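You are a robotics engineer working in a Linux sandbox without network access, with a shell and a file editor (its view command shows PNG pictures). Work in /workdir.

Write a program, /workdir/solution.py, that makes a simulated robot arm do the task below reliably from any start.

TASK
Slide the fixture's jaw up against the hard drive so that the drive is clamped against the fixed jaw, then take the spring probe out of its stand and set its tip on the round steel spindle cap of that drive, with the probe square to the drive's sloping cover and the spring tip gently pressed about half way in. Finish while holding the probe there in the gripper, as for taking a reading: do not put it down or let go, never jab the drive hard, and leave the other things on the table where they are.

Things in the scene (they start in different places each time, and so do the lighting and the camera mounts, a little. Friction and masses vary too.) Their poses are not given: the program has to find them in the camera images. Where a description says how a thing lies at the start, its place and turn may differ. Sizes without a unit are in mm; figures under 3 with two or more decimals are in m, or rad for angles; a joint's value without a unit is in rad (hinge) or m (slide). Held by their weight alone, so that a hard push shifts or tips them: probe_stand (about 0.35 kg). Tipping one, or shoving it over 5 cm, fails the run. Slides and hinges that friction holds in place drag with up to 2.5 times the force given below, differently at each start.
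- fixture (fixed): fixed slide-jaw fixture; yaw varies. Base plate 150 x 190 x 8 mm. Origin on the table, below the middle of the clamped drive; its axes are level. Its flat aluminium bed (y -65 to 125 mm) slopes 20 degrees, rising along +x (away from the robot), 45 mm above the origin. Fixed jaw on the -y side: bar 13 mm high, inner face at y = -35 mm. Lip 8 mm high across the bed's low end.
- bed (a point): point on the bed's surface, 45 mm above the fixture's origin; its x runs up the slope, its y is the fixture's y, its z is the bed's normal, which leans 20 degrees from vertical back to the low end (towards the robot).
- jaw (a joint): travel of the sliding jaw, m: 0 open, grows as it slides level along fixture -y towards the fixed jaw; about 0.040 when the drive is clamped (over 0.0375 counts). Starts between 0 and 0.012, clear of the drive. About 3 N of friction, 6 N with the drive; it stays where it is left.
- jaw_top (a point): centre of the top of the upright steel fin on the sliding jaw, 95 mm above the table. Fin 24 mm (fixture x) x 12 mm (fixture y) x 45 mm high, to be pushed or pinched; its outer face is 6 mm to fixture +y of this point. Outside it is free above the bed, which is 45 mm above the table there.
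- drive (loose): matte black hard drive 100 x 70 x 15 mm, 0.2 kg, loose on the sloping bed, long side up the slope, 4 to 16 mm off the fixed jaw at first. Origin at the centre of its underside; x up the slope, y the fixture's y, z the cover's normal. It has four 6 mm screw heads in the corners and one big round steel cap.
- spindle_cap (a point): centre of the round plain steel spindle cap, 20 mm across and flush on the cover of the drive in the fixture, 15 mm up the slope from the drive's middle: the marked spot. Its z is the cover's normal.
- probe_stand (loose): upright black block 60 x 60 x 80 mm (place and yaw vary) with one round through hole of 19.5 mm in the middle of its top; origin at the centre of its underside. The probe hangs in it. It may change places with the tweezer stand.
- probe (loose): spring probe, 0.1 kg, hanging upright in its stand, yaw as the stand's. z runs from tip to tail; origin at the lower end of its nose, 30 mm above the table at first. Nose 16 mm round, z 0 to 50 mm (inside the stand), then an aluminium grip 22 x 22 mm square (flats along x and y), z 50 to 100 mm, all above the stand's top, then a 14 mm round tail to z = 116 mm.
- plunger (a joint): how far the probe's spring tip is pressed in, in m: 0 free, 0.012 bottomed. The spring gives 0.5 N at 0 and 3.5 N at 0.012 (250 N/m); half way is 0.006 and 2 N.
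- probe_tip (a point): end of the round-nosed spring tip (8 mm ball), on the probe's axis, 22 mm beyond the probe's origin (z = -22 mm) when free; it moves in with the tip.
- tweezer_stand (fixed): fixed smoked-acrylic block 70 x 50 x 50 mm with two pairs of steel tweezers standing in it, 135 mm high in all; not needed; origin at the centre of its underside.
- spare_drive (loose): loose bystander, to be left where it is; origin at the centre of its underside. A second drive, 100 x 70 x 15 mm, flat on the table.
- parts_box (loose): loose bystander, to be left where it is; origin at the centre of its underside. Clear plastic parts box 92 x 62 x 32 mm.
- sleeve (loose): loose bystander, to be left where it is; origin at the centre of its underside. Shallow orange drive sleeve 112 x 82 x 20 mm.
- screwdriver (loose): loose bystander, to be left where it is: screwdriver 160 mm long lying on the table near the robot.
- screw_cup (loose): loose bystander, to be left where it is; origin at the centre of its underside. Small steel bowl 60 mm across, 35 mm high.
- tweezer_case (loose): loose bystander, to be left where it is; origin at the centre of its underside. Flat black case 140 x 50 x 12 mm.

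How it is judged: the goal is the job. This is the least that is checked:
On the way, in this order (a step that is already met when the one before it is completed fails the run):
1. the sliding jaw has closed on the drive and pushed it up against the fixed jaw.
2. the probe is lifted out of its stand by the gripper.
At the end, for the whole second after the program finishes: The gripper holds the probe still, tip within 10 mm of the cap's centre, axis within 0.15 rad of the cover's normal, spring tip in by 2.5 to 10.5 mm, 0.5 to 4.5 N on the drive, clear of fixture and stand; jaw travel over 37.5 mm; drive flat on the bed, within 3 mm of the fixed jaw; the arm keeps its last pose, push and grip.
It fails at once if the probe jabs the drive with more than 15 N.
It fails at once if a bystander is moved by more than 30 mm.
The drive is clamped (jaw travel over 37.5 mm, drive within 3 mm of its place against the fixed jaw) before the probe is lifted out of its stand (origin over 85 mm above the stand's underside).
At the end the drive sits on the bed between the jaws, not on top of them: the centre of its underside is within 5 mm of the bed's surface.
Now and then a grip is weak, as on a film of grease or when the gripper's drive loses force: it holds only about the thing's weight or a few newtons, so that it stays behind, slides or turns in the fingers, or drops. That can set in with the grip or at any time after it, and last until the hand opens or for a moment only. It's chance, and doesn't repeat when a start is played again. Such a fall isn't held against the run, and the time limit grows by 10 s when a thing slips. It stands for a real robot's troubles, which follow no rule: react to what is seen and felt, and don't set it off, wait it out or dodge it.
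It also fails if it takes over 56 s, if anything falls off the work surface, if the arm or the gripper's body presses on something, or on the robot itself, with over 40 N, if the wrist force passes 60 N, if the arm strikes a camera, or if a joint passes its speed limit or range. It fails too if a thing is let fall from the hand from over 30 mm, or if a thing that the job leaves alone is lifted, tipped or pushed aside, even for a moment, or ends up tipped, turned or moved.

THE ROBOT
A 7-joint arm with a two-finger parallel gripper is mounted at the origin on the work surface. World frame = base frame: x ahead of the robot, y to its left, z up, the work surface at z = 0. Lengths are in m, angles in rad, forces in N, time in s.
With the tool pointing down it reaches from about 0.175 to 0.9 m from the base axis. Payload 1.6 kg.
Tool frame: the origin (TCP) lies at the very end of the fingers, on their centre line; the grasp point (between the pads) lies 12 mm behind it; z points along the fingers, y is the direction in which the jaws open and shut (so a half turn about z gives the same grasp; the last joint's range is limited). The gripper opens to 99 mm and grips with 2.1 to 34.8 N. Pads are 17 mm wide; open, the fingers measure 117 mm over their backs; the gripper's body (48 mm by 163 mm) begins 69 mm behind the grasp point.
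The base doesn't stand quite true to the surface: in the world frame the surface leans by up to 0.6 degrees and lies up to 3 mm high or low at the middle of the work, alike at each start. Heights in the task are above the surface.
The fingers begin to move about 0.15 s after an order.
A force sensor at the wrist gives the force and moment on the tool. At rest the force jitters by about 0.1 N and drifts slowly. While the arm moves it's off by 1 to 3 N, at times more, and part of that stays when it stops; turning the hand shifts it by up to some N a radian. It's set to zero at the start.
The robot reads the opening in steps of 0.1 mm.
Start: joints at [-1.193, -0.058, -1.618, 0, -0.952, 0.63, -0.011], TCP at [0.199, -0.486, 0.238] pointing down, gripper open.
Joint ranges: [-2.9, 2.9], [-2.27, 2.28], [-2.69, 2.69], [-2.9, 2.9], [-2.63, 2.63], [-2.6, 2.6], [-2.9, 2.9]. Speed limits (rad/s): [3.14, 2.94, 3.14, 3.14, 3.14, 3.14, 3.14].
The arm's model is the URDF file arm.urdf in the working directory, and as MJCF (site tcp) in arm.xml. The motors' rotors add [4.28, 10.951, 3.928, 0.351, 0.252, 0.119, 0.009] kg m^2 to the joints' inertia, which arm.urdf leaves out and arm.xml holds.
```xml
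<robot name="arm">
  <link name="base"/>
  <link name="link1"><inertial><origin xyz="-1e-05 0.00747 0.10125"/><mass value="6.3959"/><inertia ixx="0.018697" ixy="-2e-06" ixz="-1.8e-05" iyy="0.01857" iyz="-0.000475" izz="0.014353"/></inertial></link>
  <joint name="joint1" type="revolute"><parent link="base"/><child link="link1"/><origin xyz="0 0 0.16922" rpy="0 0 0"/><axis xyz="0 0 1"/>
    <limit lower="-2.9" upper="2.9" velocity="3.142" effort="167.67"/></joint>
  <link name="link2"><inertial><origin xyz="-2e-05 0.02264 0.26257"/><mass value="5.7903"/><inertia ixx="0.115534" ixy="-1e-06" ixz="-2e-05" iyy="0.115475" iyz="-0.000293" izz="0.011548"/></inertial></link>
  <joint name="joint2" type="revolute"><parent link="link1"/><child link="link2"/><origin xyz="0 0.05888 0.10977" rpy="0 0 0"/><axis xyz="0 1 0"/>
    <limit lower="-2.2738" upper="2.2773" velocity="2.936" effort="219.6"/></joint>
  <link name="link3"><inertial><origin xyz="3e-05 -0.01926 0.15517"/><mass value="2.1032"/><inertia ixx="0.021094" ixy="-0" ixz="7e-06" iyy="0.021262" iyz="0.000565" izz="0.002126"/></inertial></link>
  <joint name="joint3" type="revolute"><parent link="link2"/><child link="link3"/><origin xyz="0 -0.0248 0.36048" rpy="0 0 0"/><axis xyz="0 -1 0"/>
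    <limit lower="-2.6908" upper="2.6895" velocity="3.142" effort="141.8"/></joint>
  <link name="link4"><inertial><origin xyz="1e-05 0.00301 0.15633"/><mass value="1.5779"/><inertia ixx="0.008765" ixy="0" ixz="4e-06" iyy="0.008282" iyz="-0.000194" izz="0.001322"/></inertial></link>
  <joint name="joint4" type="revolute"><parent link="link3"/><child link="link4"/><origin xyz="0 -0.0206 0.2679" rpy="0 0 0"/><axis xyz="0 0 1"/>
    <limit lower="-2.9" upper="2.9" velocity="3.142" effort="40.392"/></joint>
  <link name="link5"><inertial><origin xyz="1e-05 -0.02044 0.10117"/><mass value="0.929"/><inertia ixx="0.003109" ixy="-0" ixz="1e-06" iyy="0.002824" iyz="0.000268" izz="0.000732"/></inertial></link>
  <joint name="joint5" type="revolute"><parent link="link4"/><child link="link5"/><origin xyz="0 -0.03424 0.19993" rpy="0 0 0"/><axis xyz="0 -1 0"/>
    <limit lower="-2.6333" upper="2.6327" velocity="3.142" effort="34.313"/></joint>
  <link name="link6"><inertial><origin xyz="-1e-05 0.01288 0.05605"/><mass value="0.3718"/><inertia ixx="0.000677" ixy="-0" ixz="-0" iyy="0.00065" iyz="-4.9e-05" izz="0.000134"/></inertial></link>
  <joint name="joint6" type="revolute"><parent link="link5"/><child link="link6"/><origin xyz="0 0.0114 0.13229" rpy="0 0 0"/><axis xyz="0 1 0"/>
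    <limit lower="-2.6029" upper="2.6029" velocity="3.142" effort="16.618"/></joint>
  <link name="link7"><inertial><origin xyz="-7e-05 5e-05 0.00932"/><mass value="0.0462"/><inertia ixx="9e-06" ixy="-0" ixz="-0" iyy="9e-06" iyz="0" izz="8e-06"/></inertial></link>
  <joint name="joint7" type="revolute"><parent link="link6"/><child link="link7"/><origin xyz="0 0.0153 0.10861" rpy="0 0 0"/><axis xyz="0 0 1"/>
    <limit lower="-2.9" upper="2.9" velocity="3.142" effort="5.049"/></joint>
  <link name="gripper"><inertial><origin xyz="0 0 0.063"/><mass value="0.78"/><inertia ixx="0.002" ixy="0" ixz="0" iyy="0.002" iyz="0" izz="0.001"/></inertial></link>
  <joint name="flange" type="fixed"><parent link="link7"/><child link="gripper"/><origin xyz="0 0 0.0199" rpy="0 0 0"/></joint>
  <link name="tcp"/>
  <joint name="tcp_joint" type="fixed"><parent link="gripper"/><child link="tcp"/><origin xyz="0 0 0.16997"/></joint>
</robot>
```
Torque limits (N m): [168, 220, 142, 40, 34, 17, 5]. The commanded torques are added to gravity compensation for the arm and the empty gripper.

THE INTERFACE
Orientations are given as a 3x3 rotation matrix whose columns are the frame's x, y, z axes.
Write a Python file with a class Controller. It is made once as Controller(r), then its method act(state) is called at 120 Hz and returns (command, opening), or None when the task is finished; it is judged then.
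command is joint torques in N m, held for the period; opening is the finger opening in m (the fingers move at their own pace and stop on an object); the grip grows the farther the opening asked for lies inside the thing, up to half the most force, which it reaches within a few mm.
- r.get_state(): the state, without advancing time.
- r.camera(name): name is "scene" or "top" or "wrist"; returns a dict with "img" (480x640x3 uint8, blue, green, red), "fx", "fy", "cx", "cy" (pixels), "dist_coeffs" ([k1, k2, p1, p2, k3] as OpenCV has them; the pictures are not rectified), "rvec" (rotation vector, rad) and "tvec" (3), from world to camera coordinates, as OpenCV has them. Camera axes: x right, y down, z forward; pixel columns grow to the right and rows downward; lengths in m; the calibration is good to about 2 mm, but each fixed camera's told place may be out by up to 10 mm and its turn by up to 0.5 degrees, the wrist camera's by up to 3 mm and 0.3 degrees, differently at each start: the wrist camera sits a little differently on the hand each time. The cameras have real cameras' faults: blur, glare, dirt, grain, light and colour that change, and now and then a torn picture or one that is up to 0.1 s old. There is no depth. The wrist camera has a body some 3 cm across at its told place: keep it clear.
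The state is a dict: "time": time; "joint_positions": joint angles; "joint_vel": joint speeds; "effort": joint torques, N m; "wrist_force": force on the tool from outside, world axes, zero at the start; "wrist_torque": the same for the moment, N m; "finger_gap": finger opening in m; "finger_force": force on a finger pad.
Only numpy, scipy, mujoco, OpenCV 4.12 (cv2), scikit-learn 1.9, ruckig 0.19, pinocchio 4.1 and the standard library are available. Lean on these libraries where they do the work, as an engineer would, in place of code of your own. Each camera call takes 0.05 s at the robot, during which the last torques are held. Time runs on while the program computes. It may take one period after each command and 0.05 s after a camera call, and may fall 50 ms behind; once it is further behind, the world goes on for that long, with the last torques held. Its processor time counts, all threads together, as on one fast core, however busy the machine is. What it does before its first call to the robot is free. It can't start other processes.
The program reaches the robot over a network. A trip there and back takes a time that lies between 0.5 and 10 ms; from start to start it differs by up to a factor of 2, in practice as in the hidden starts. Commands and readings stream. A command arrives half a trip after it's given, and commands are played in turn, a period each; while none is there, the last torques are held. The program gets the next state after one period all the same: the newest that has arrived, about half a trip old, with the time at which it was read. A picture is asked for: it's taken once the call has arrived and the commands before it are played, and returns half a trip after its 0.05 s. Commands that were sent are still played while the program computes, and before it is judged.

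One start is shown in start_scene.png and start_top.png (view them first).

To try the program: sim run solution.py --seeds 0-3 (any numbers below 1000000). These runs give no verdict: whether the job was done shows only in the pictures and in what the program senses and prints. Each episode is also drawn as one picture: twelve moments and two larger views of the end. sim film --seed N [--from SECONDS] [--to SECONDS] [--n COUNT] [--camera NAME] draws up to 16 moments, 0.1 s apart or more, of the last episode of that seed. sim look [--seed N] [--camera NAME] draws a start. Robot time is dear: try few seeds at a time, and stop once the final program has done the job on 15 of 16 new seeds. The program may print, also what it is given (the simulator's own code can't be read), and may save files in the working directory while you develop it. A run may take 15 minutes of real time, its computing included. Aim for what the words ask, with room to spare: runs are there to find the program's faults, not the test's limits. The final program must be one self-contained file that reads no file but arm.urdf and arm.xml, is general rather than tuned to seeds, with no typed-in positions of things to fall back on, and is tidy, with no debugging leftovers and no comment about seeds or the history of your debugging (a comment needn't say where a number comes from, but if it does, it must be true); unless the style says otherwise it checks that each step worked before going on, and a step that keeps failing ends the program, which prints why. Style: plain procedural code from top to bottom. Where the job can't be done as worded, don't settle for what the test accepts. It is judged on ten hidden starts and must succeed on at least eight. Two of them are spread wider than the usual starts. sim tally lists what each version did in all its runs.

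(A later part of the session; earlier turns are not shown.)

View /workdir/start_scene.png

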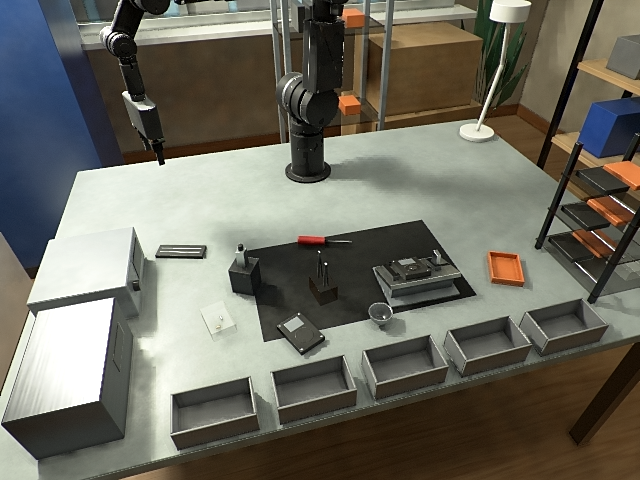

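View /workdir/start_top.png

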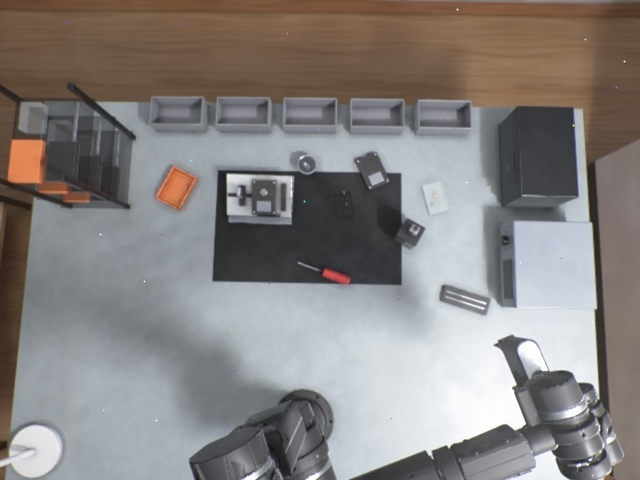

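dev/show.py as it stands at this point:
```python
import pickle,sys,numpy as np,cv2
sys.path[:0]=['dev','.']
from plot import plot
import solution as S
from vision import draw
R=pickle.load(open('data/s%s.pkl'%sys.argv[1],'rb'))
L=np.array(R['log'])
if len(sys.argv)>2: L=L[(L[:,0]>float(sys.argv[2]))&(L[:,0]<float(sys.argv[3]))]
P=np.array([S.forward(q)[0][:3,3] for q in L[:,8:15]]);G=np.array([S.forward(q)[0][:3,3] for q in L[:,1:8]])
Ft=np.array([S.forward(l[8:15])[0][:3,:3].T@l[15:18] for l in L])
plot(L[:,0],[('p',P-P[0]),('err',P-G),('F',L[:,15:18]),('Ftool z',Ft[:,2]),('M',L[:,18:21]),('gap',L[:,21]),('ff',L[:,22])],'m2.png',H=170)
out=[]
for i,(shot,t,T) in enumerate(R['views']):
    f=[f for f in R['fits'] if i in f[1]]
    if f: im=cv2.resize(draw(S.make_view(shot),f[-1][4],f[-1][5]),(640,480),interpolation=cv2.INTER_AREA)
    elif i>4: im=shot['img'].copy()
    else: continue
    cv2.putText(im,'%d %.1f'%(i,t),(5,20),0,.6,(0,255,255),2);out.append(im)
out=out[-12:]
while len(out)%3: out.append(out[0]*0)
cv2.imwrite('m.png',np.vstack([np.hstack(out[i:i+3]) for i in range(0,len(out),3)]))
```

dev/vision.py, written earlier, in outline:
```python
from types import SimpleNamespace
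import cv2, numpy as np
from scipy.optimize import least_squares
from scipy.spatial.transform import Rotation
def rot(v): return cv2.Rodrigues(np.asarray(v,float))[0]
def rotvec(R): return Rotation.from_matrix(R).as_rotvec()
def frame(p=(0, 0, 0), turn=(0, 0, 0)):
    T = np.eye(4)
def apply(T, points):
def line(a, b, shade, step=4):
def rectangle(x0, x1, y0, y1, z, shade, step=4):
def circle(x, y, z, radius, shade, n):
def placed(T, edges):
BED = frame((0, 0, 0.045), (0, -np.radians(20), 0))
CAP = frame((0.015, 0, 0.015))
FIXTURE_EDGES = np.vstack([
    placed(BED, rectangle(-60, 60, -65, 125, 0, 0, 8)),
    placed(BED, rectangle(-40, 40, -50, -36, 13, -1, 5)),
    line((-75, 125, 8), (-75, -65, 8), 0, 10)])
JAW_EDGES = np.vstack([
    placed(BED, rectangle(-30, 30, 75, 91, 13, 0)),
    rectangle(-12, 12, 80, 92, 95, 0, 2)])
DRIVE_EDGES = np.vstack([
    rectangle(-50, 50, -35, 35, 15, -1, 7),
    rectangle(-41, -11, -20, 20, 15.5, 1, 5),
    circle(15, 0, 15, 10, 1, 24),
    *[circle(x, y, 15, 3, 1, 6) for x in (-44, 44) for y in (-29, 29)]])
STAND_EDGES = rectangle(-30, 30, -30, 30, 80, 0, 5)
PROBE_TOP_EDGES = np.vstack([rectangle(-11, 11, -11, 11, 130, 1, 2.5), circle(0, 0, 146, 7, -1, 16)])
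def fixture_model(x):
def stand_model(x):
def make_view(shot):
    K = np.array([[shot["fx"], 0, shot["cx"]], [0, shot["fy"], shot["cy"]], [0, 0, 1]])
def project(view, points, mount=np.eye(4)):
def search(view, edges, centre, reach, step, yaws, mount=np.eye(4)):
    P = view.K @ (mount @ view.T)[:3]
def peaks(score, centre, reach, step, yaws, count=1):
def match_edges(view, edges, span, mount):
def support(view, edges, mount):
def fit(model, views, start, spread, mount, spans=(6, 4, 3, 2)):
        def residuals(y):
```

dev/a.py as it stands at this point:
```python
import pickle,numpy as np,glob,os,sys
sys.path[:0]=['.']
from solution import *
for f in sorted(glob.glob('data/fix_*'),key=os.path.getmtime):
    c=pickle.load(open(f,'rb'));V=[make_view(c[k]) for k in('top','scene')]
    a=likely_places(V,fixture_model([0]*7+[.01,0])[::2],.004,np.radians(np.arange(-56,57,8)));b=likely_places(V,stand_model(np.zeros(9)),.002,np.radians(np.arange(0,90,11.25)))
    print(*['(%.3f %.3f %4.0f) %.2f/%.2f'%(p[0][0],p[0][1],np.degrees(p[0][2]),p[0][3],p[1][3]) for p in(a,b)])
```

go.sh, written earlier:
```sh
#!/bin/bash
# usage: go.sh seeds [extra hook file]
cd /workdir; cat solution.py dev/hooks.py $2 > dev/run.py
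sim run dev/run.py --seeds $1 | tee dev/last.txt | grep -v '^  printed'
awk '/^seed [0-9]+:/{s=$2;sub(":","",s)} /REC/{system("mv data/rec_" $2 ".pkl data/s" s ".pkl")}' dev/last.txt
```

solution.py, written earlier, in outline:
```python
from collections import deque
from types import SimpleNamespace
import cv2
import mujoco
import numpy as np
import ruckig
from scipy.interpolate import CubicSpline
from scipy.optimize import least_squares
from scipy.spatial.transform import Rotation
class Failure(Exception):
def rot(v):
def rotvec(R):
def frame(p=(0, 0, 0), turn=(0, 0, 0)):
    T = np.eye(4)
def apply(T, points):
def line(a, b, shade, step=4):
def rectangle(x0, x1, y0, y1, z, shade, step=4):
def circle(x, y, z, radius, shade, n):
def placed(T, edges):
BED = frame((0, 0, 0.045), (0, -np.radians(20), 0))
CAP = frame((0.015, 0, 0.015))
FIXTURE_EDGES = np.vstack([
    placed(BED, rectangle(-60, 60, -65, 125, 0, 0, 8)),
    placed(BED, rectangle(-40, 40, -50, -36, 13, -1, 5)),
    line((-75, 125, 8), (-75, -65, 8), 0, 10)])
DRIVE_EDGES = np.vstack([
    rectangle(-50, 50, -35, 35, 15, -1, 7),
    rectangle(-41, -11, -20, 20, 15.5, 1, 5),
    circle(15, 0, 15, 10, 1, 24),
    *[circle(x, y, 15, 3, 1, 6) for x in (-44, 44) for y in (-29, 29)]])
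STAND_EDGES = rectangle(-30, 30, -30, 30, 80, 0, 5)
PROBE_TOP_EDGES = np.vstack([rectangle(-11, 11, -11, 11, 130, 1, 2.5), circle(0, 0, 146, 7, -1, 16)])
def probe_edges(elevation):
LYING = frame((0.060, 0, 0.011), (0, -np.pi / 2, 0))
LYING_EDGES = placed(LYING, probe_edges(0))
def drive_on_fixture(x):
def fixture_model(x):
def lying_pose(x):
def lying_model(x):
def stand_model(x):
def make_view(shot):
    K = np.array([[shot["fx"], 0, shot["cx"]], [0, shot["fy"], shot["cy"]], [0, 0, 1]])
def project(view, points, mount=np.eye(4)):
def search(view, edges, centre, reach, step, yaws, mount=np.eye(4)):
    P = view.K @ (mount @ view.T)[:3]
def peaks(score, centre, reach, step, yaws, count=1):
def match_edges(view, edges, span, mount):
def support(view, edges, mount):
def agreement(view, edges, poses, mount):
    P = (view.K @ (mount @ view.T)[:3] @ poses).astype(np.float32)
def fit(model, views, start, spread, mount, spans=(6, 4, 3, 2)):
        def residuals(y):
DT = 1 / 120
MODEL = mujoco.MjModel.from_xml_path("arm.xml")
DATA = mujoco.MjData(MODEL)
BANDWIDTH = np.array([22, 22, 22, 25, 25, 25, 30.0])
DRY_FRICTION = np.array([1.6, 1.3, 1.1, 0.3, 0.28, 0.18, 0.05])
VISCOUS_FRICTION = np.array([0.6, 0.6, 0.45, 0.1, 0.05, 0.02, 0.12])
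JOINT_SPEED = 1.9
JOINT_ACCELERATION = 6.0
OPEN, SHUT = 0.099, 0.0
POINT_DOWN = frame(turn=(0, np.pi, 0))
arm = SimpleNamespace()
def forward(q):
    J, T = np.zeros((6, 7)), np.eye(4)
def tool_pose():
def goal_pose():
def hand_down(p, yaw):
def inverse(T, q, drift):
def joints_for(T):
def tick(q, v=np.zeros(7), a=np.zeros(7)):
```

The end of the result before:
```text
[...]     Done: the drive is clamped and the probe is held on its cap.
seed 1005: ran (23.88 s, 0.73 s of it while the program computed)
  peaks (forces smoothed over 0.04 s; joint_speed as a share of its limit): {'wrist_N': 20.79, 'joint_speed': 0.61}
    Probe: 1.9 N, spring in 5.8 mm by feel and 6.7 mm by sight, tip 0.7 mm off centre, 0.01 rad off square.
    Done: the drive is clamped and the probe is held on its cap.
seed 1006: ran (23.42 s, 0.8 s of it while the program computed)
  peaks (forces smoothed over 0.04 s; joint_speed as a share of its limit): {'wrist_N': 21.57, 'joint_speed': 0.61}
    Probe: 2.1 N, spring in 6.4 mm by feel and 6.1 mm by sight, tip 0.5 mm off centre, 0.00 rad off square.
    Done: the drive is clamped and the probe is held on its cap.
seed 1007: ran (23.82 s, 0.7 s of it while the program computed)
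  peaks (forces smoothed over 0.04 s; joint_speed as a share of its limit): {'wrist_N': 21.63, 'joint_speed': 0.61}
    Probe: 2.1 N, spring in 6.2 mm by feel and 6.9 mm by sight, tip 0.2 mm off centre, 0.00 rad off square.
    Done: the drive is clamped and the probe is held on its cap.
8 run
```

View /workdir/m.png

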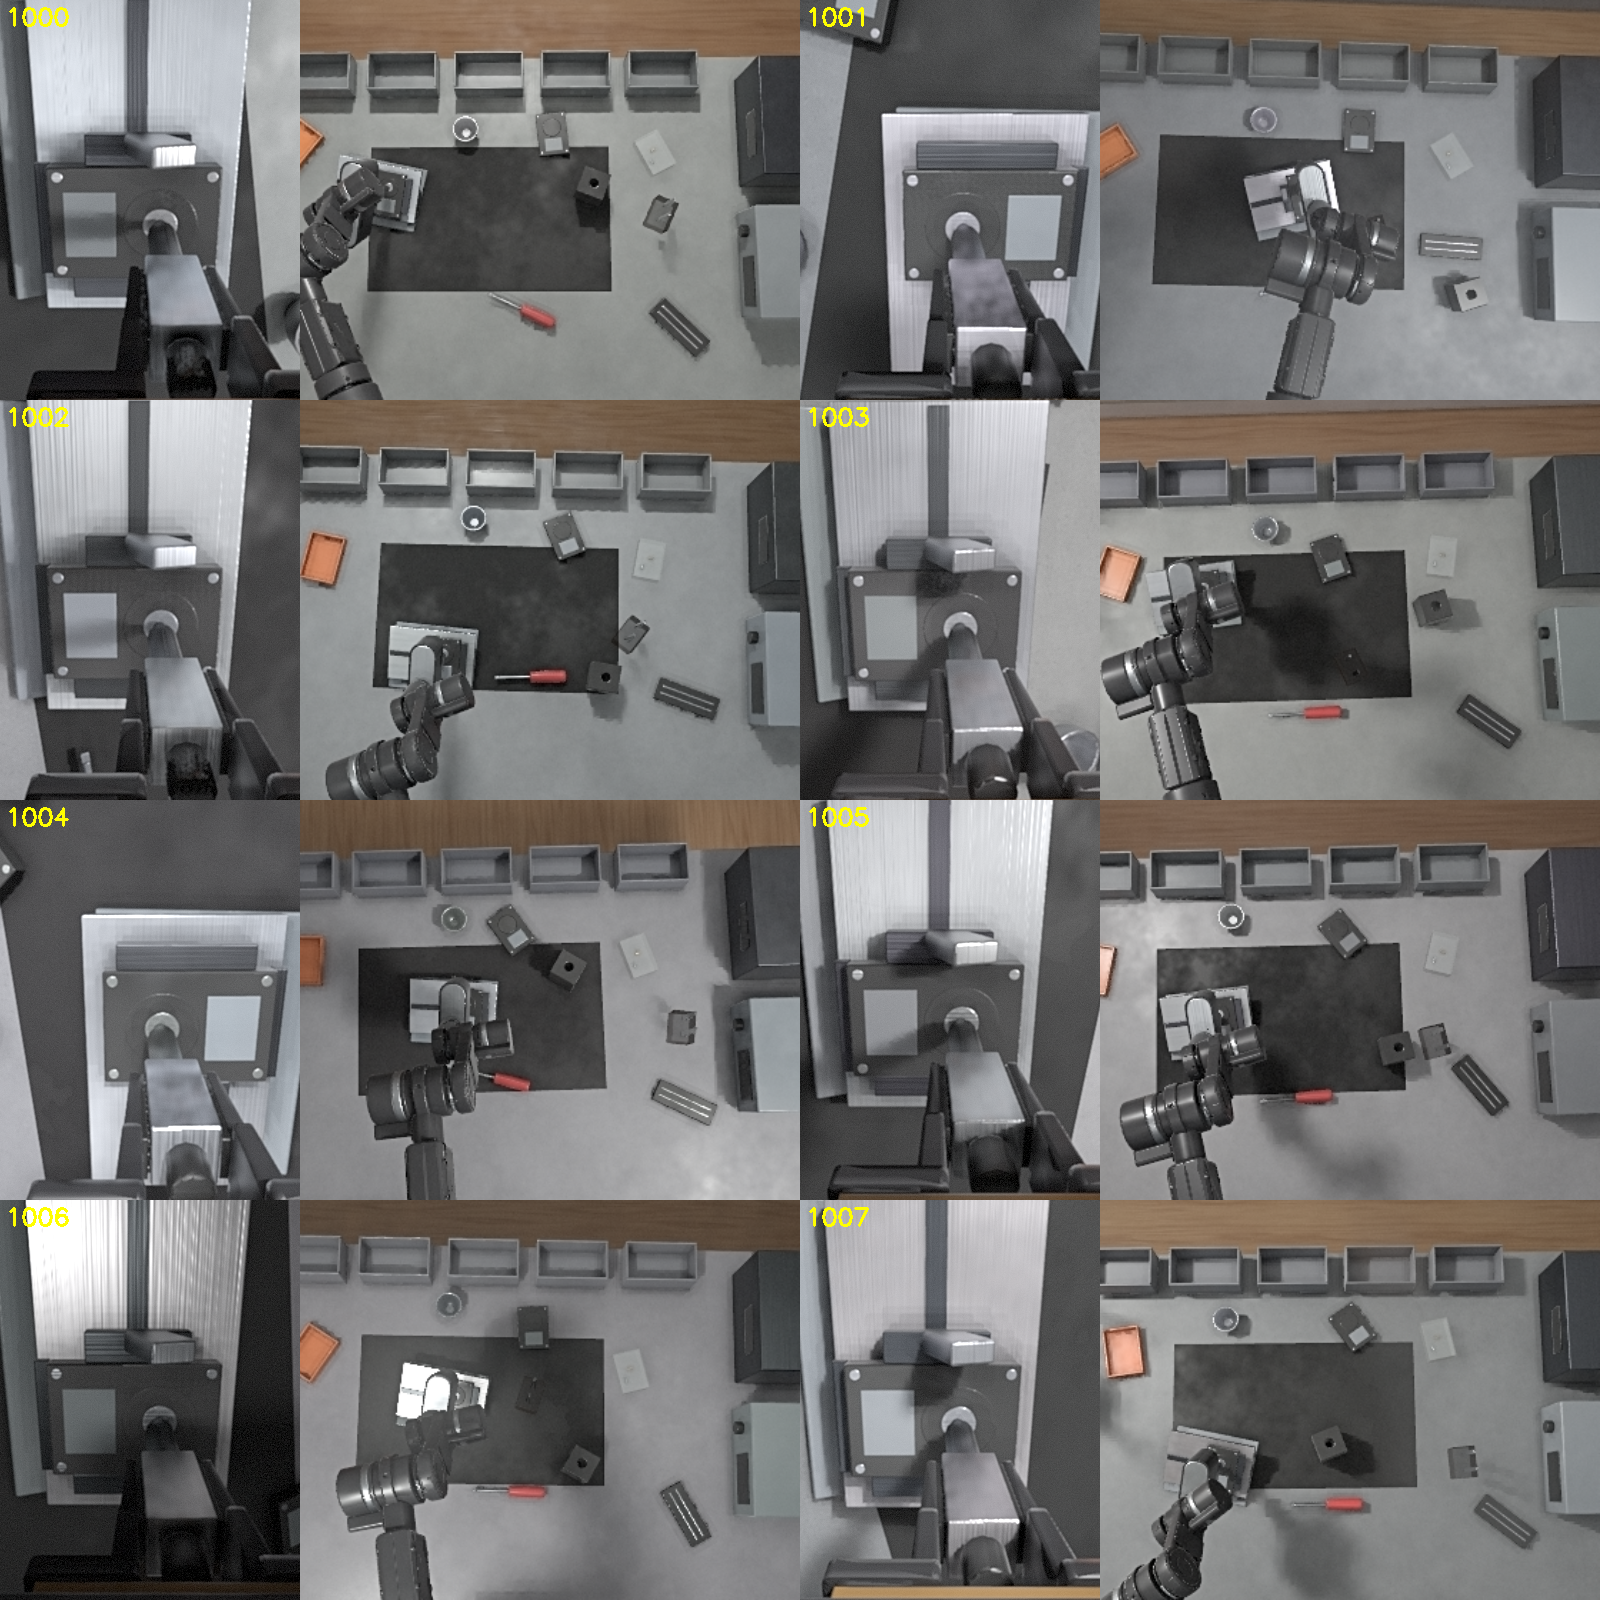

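```bash
cd /workdir; dev/go.sh 1001; python3 dev/show.py 1001
```

View /workdir/m.png

```text
seed 1001: ran (30.72 s, 0.76 s of it while the program computed)
  peaks (forces smoothed over 0.04 s; joint_speed as a share of its limit): {'wrist_N': 21.42, 'joint_speed': 0.61}
    3.6 fixture_model [595.5 -54.0 -1.0 -0.5 1.8 256.6 -2.3 11.4 -3.2 1.0 1.5 0.7 -1.5 1.1 0.1] [0.82, 0.75]
    push 0.059923723554193814
    9.7 fixture_model [595.5 -53.7 -1.0 -0.7 2.1 256.6 -2.6 -0.5 -5.4 1.0 1.5 0.7 -1.5 1.1 0.1] [0.79]
    12.0 stand_model [487.3 -206.8 0.6 -0.1 0.1 428.7 0.0 0.1 -0.9 1.0 1.5 0.7 -1.5 1.1 0.1] [0.15, 0.05]
    14.2 stand_model [525.1 -217.8 0.9 0.0 0.3 299.5 0.2 -0.0 2.3 1.0 1.5 0.7 -1.6 1.1 0.1] [0.05, 0.36]
    16.6 stand_model [770.4 51.6 0.7 -0.2 -0.1 -21.2 -0.0 0.2 -9.5 1.0 1.5 0.7 -1.5 1.1 0.1] [0.19, 0.23]
    19.5 stand_model [383.4 -407.5 -0.7 -0.1 0.1 -1248.9 0.0 0.1 1.1 1.0 1.5 0.8 -1.6 1.1 0.1] [0.81, 0.94]
    22.1 hold [-0.4 -0.2 67.4 -7.8  2.7] [57, 53, 45, 53, 54, 57, 57] gap 21.9 ff 17.4
    25.4 hold [-0.3 -0.2 67.5 -8.1  3.5] [63, 46, 58, 53, 54, 64, 63] gap 21.9 ff 17.4
    26.9 hold [-0.4 -0.2 67.5 -7.8  3.9] [68, 49, 47, 52, 61, 68, 67] gap 21.9 ff 17.4
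    29.2 hold [ -0.4  -0.2  67.4 -10.3   4.1] [65, 48, 53, 53, 63, 66, 64] gap 21.9 ff 17.4
    Probe: 2.0 N, spring in 5.9 mm by feel and 7.0 mm by sight, tip 0.3 mm off centre, 0.00 rad off square.
    Done: the drive is clamped and the probe is held on its cap.
    REC 5930fb72
seed 1001 drawn, picture: /workdir/pics/film_57_1001.png
1 run
```

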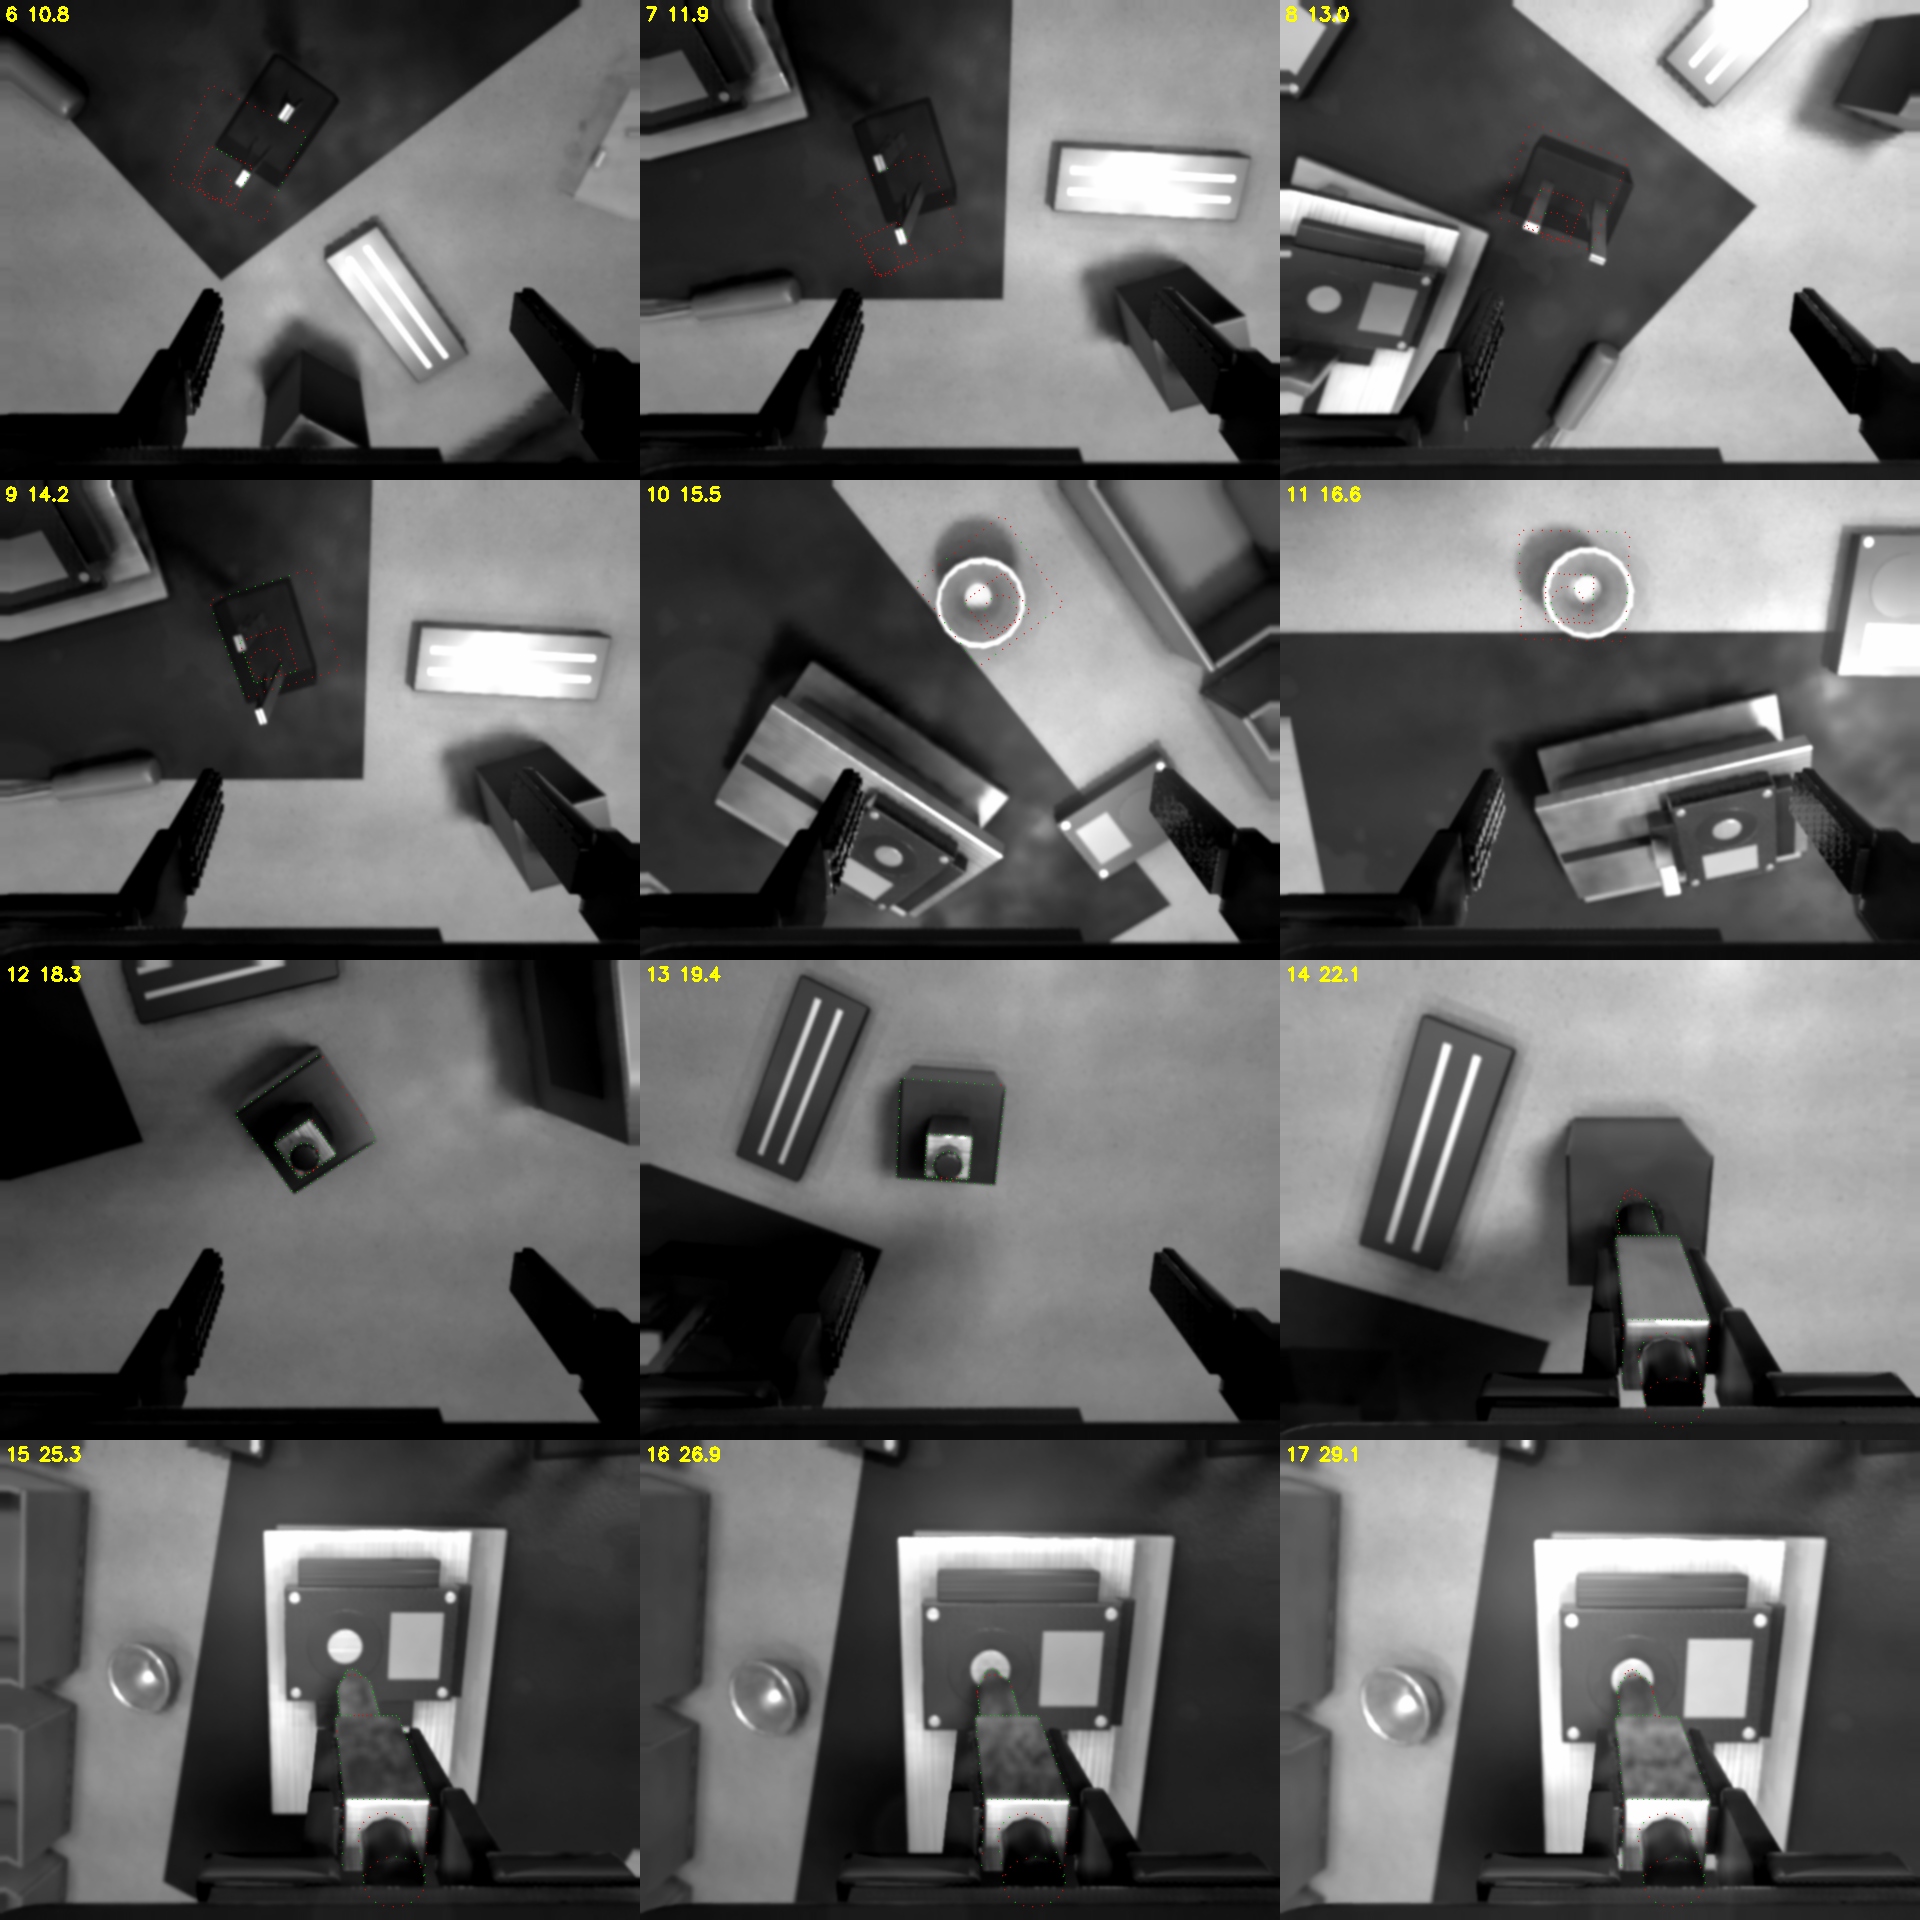

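```bash
cd /workdir; cat > dev/a.py <<'E'
import pickle,numpy as np,sys,cv2
sys.path[:0]=['.','dev']
from solution import *
from vision import draw
R=pickle.load(open('data/s1001.pkl','rb'))
V=[make_view(R['views'][i][0]) for i in(1,2)]
E=stand_model(np.zeros(9));y=np.radians(np.arange(0,90,11.25))
for v in V: print(v.faint,np.round(peaks(search(v,E,WORK_CENTRE,WORK_REACH,.002,y),WORK_CENTRE,WORK_REACH,.002,y,6),3))
e=stand_model([.383,-.407,0,0,0,-1.25,0,0,0])
cv2.imwrite('m.png',np.vstack([np.hstack([R['views'][i][0]['img'] for i in(1,2)]),np.hstack([draw(v,e,s=6,box=(640,400)) for v in V])]))
E
python3 dev/a.py
```

View /workdir/m.png

```text
2.2821837663650513 [[ 0.736  0.04   0.     0.361]
 [ 0.548 -0.01   0.196  0.354]
 [ 0.798  0.524  1.178  0.348]
 [ 0.69  -0.174  0.     0.348]
 [ 0.552 -0.064  0.393  0.346]
 [ 0.518 -0.24   0.     0.343]]
5.89211106300354 [[ 0.81  -0.184  0.     0.394]
 [ 0.766 -0.12   0.     0.373]
 [ 0.608 -0.412  0.     0.352]
 [ 0.614 -0.332  0.     0.347]
 [ 0.682 -0.008  0.196  0.341]
 [ 0.636 -0.068  0.     0.339]]
```

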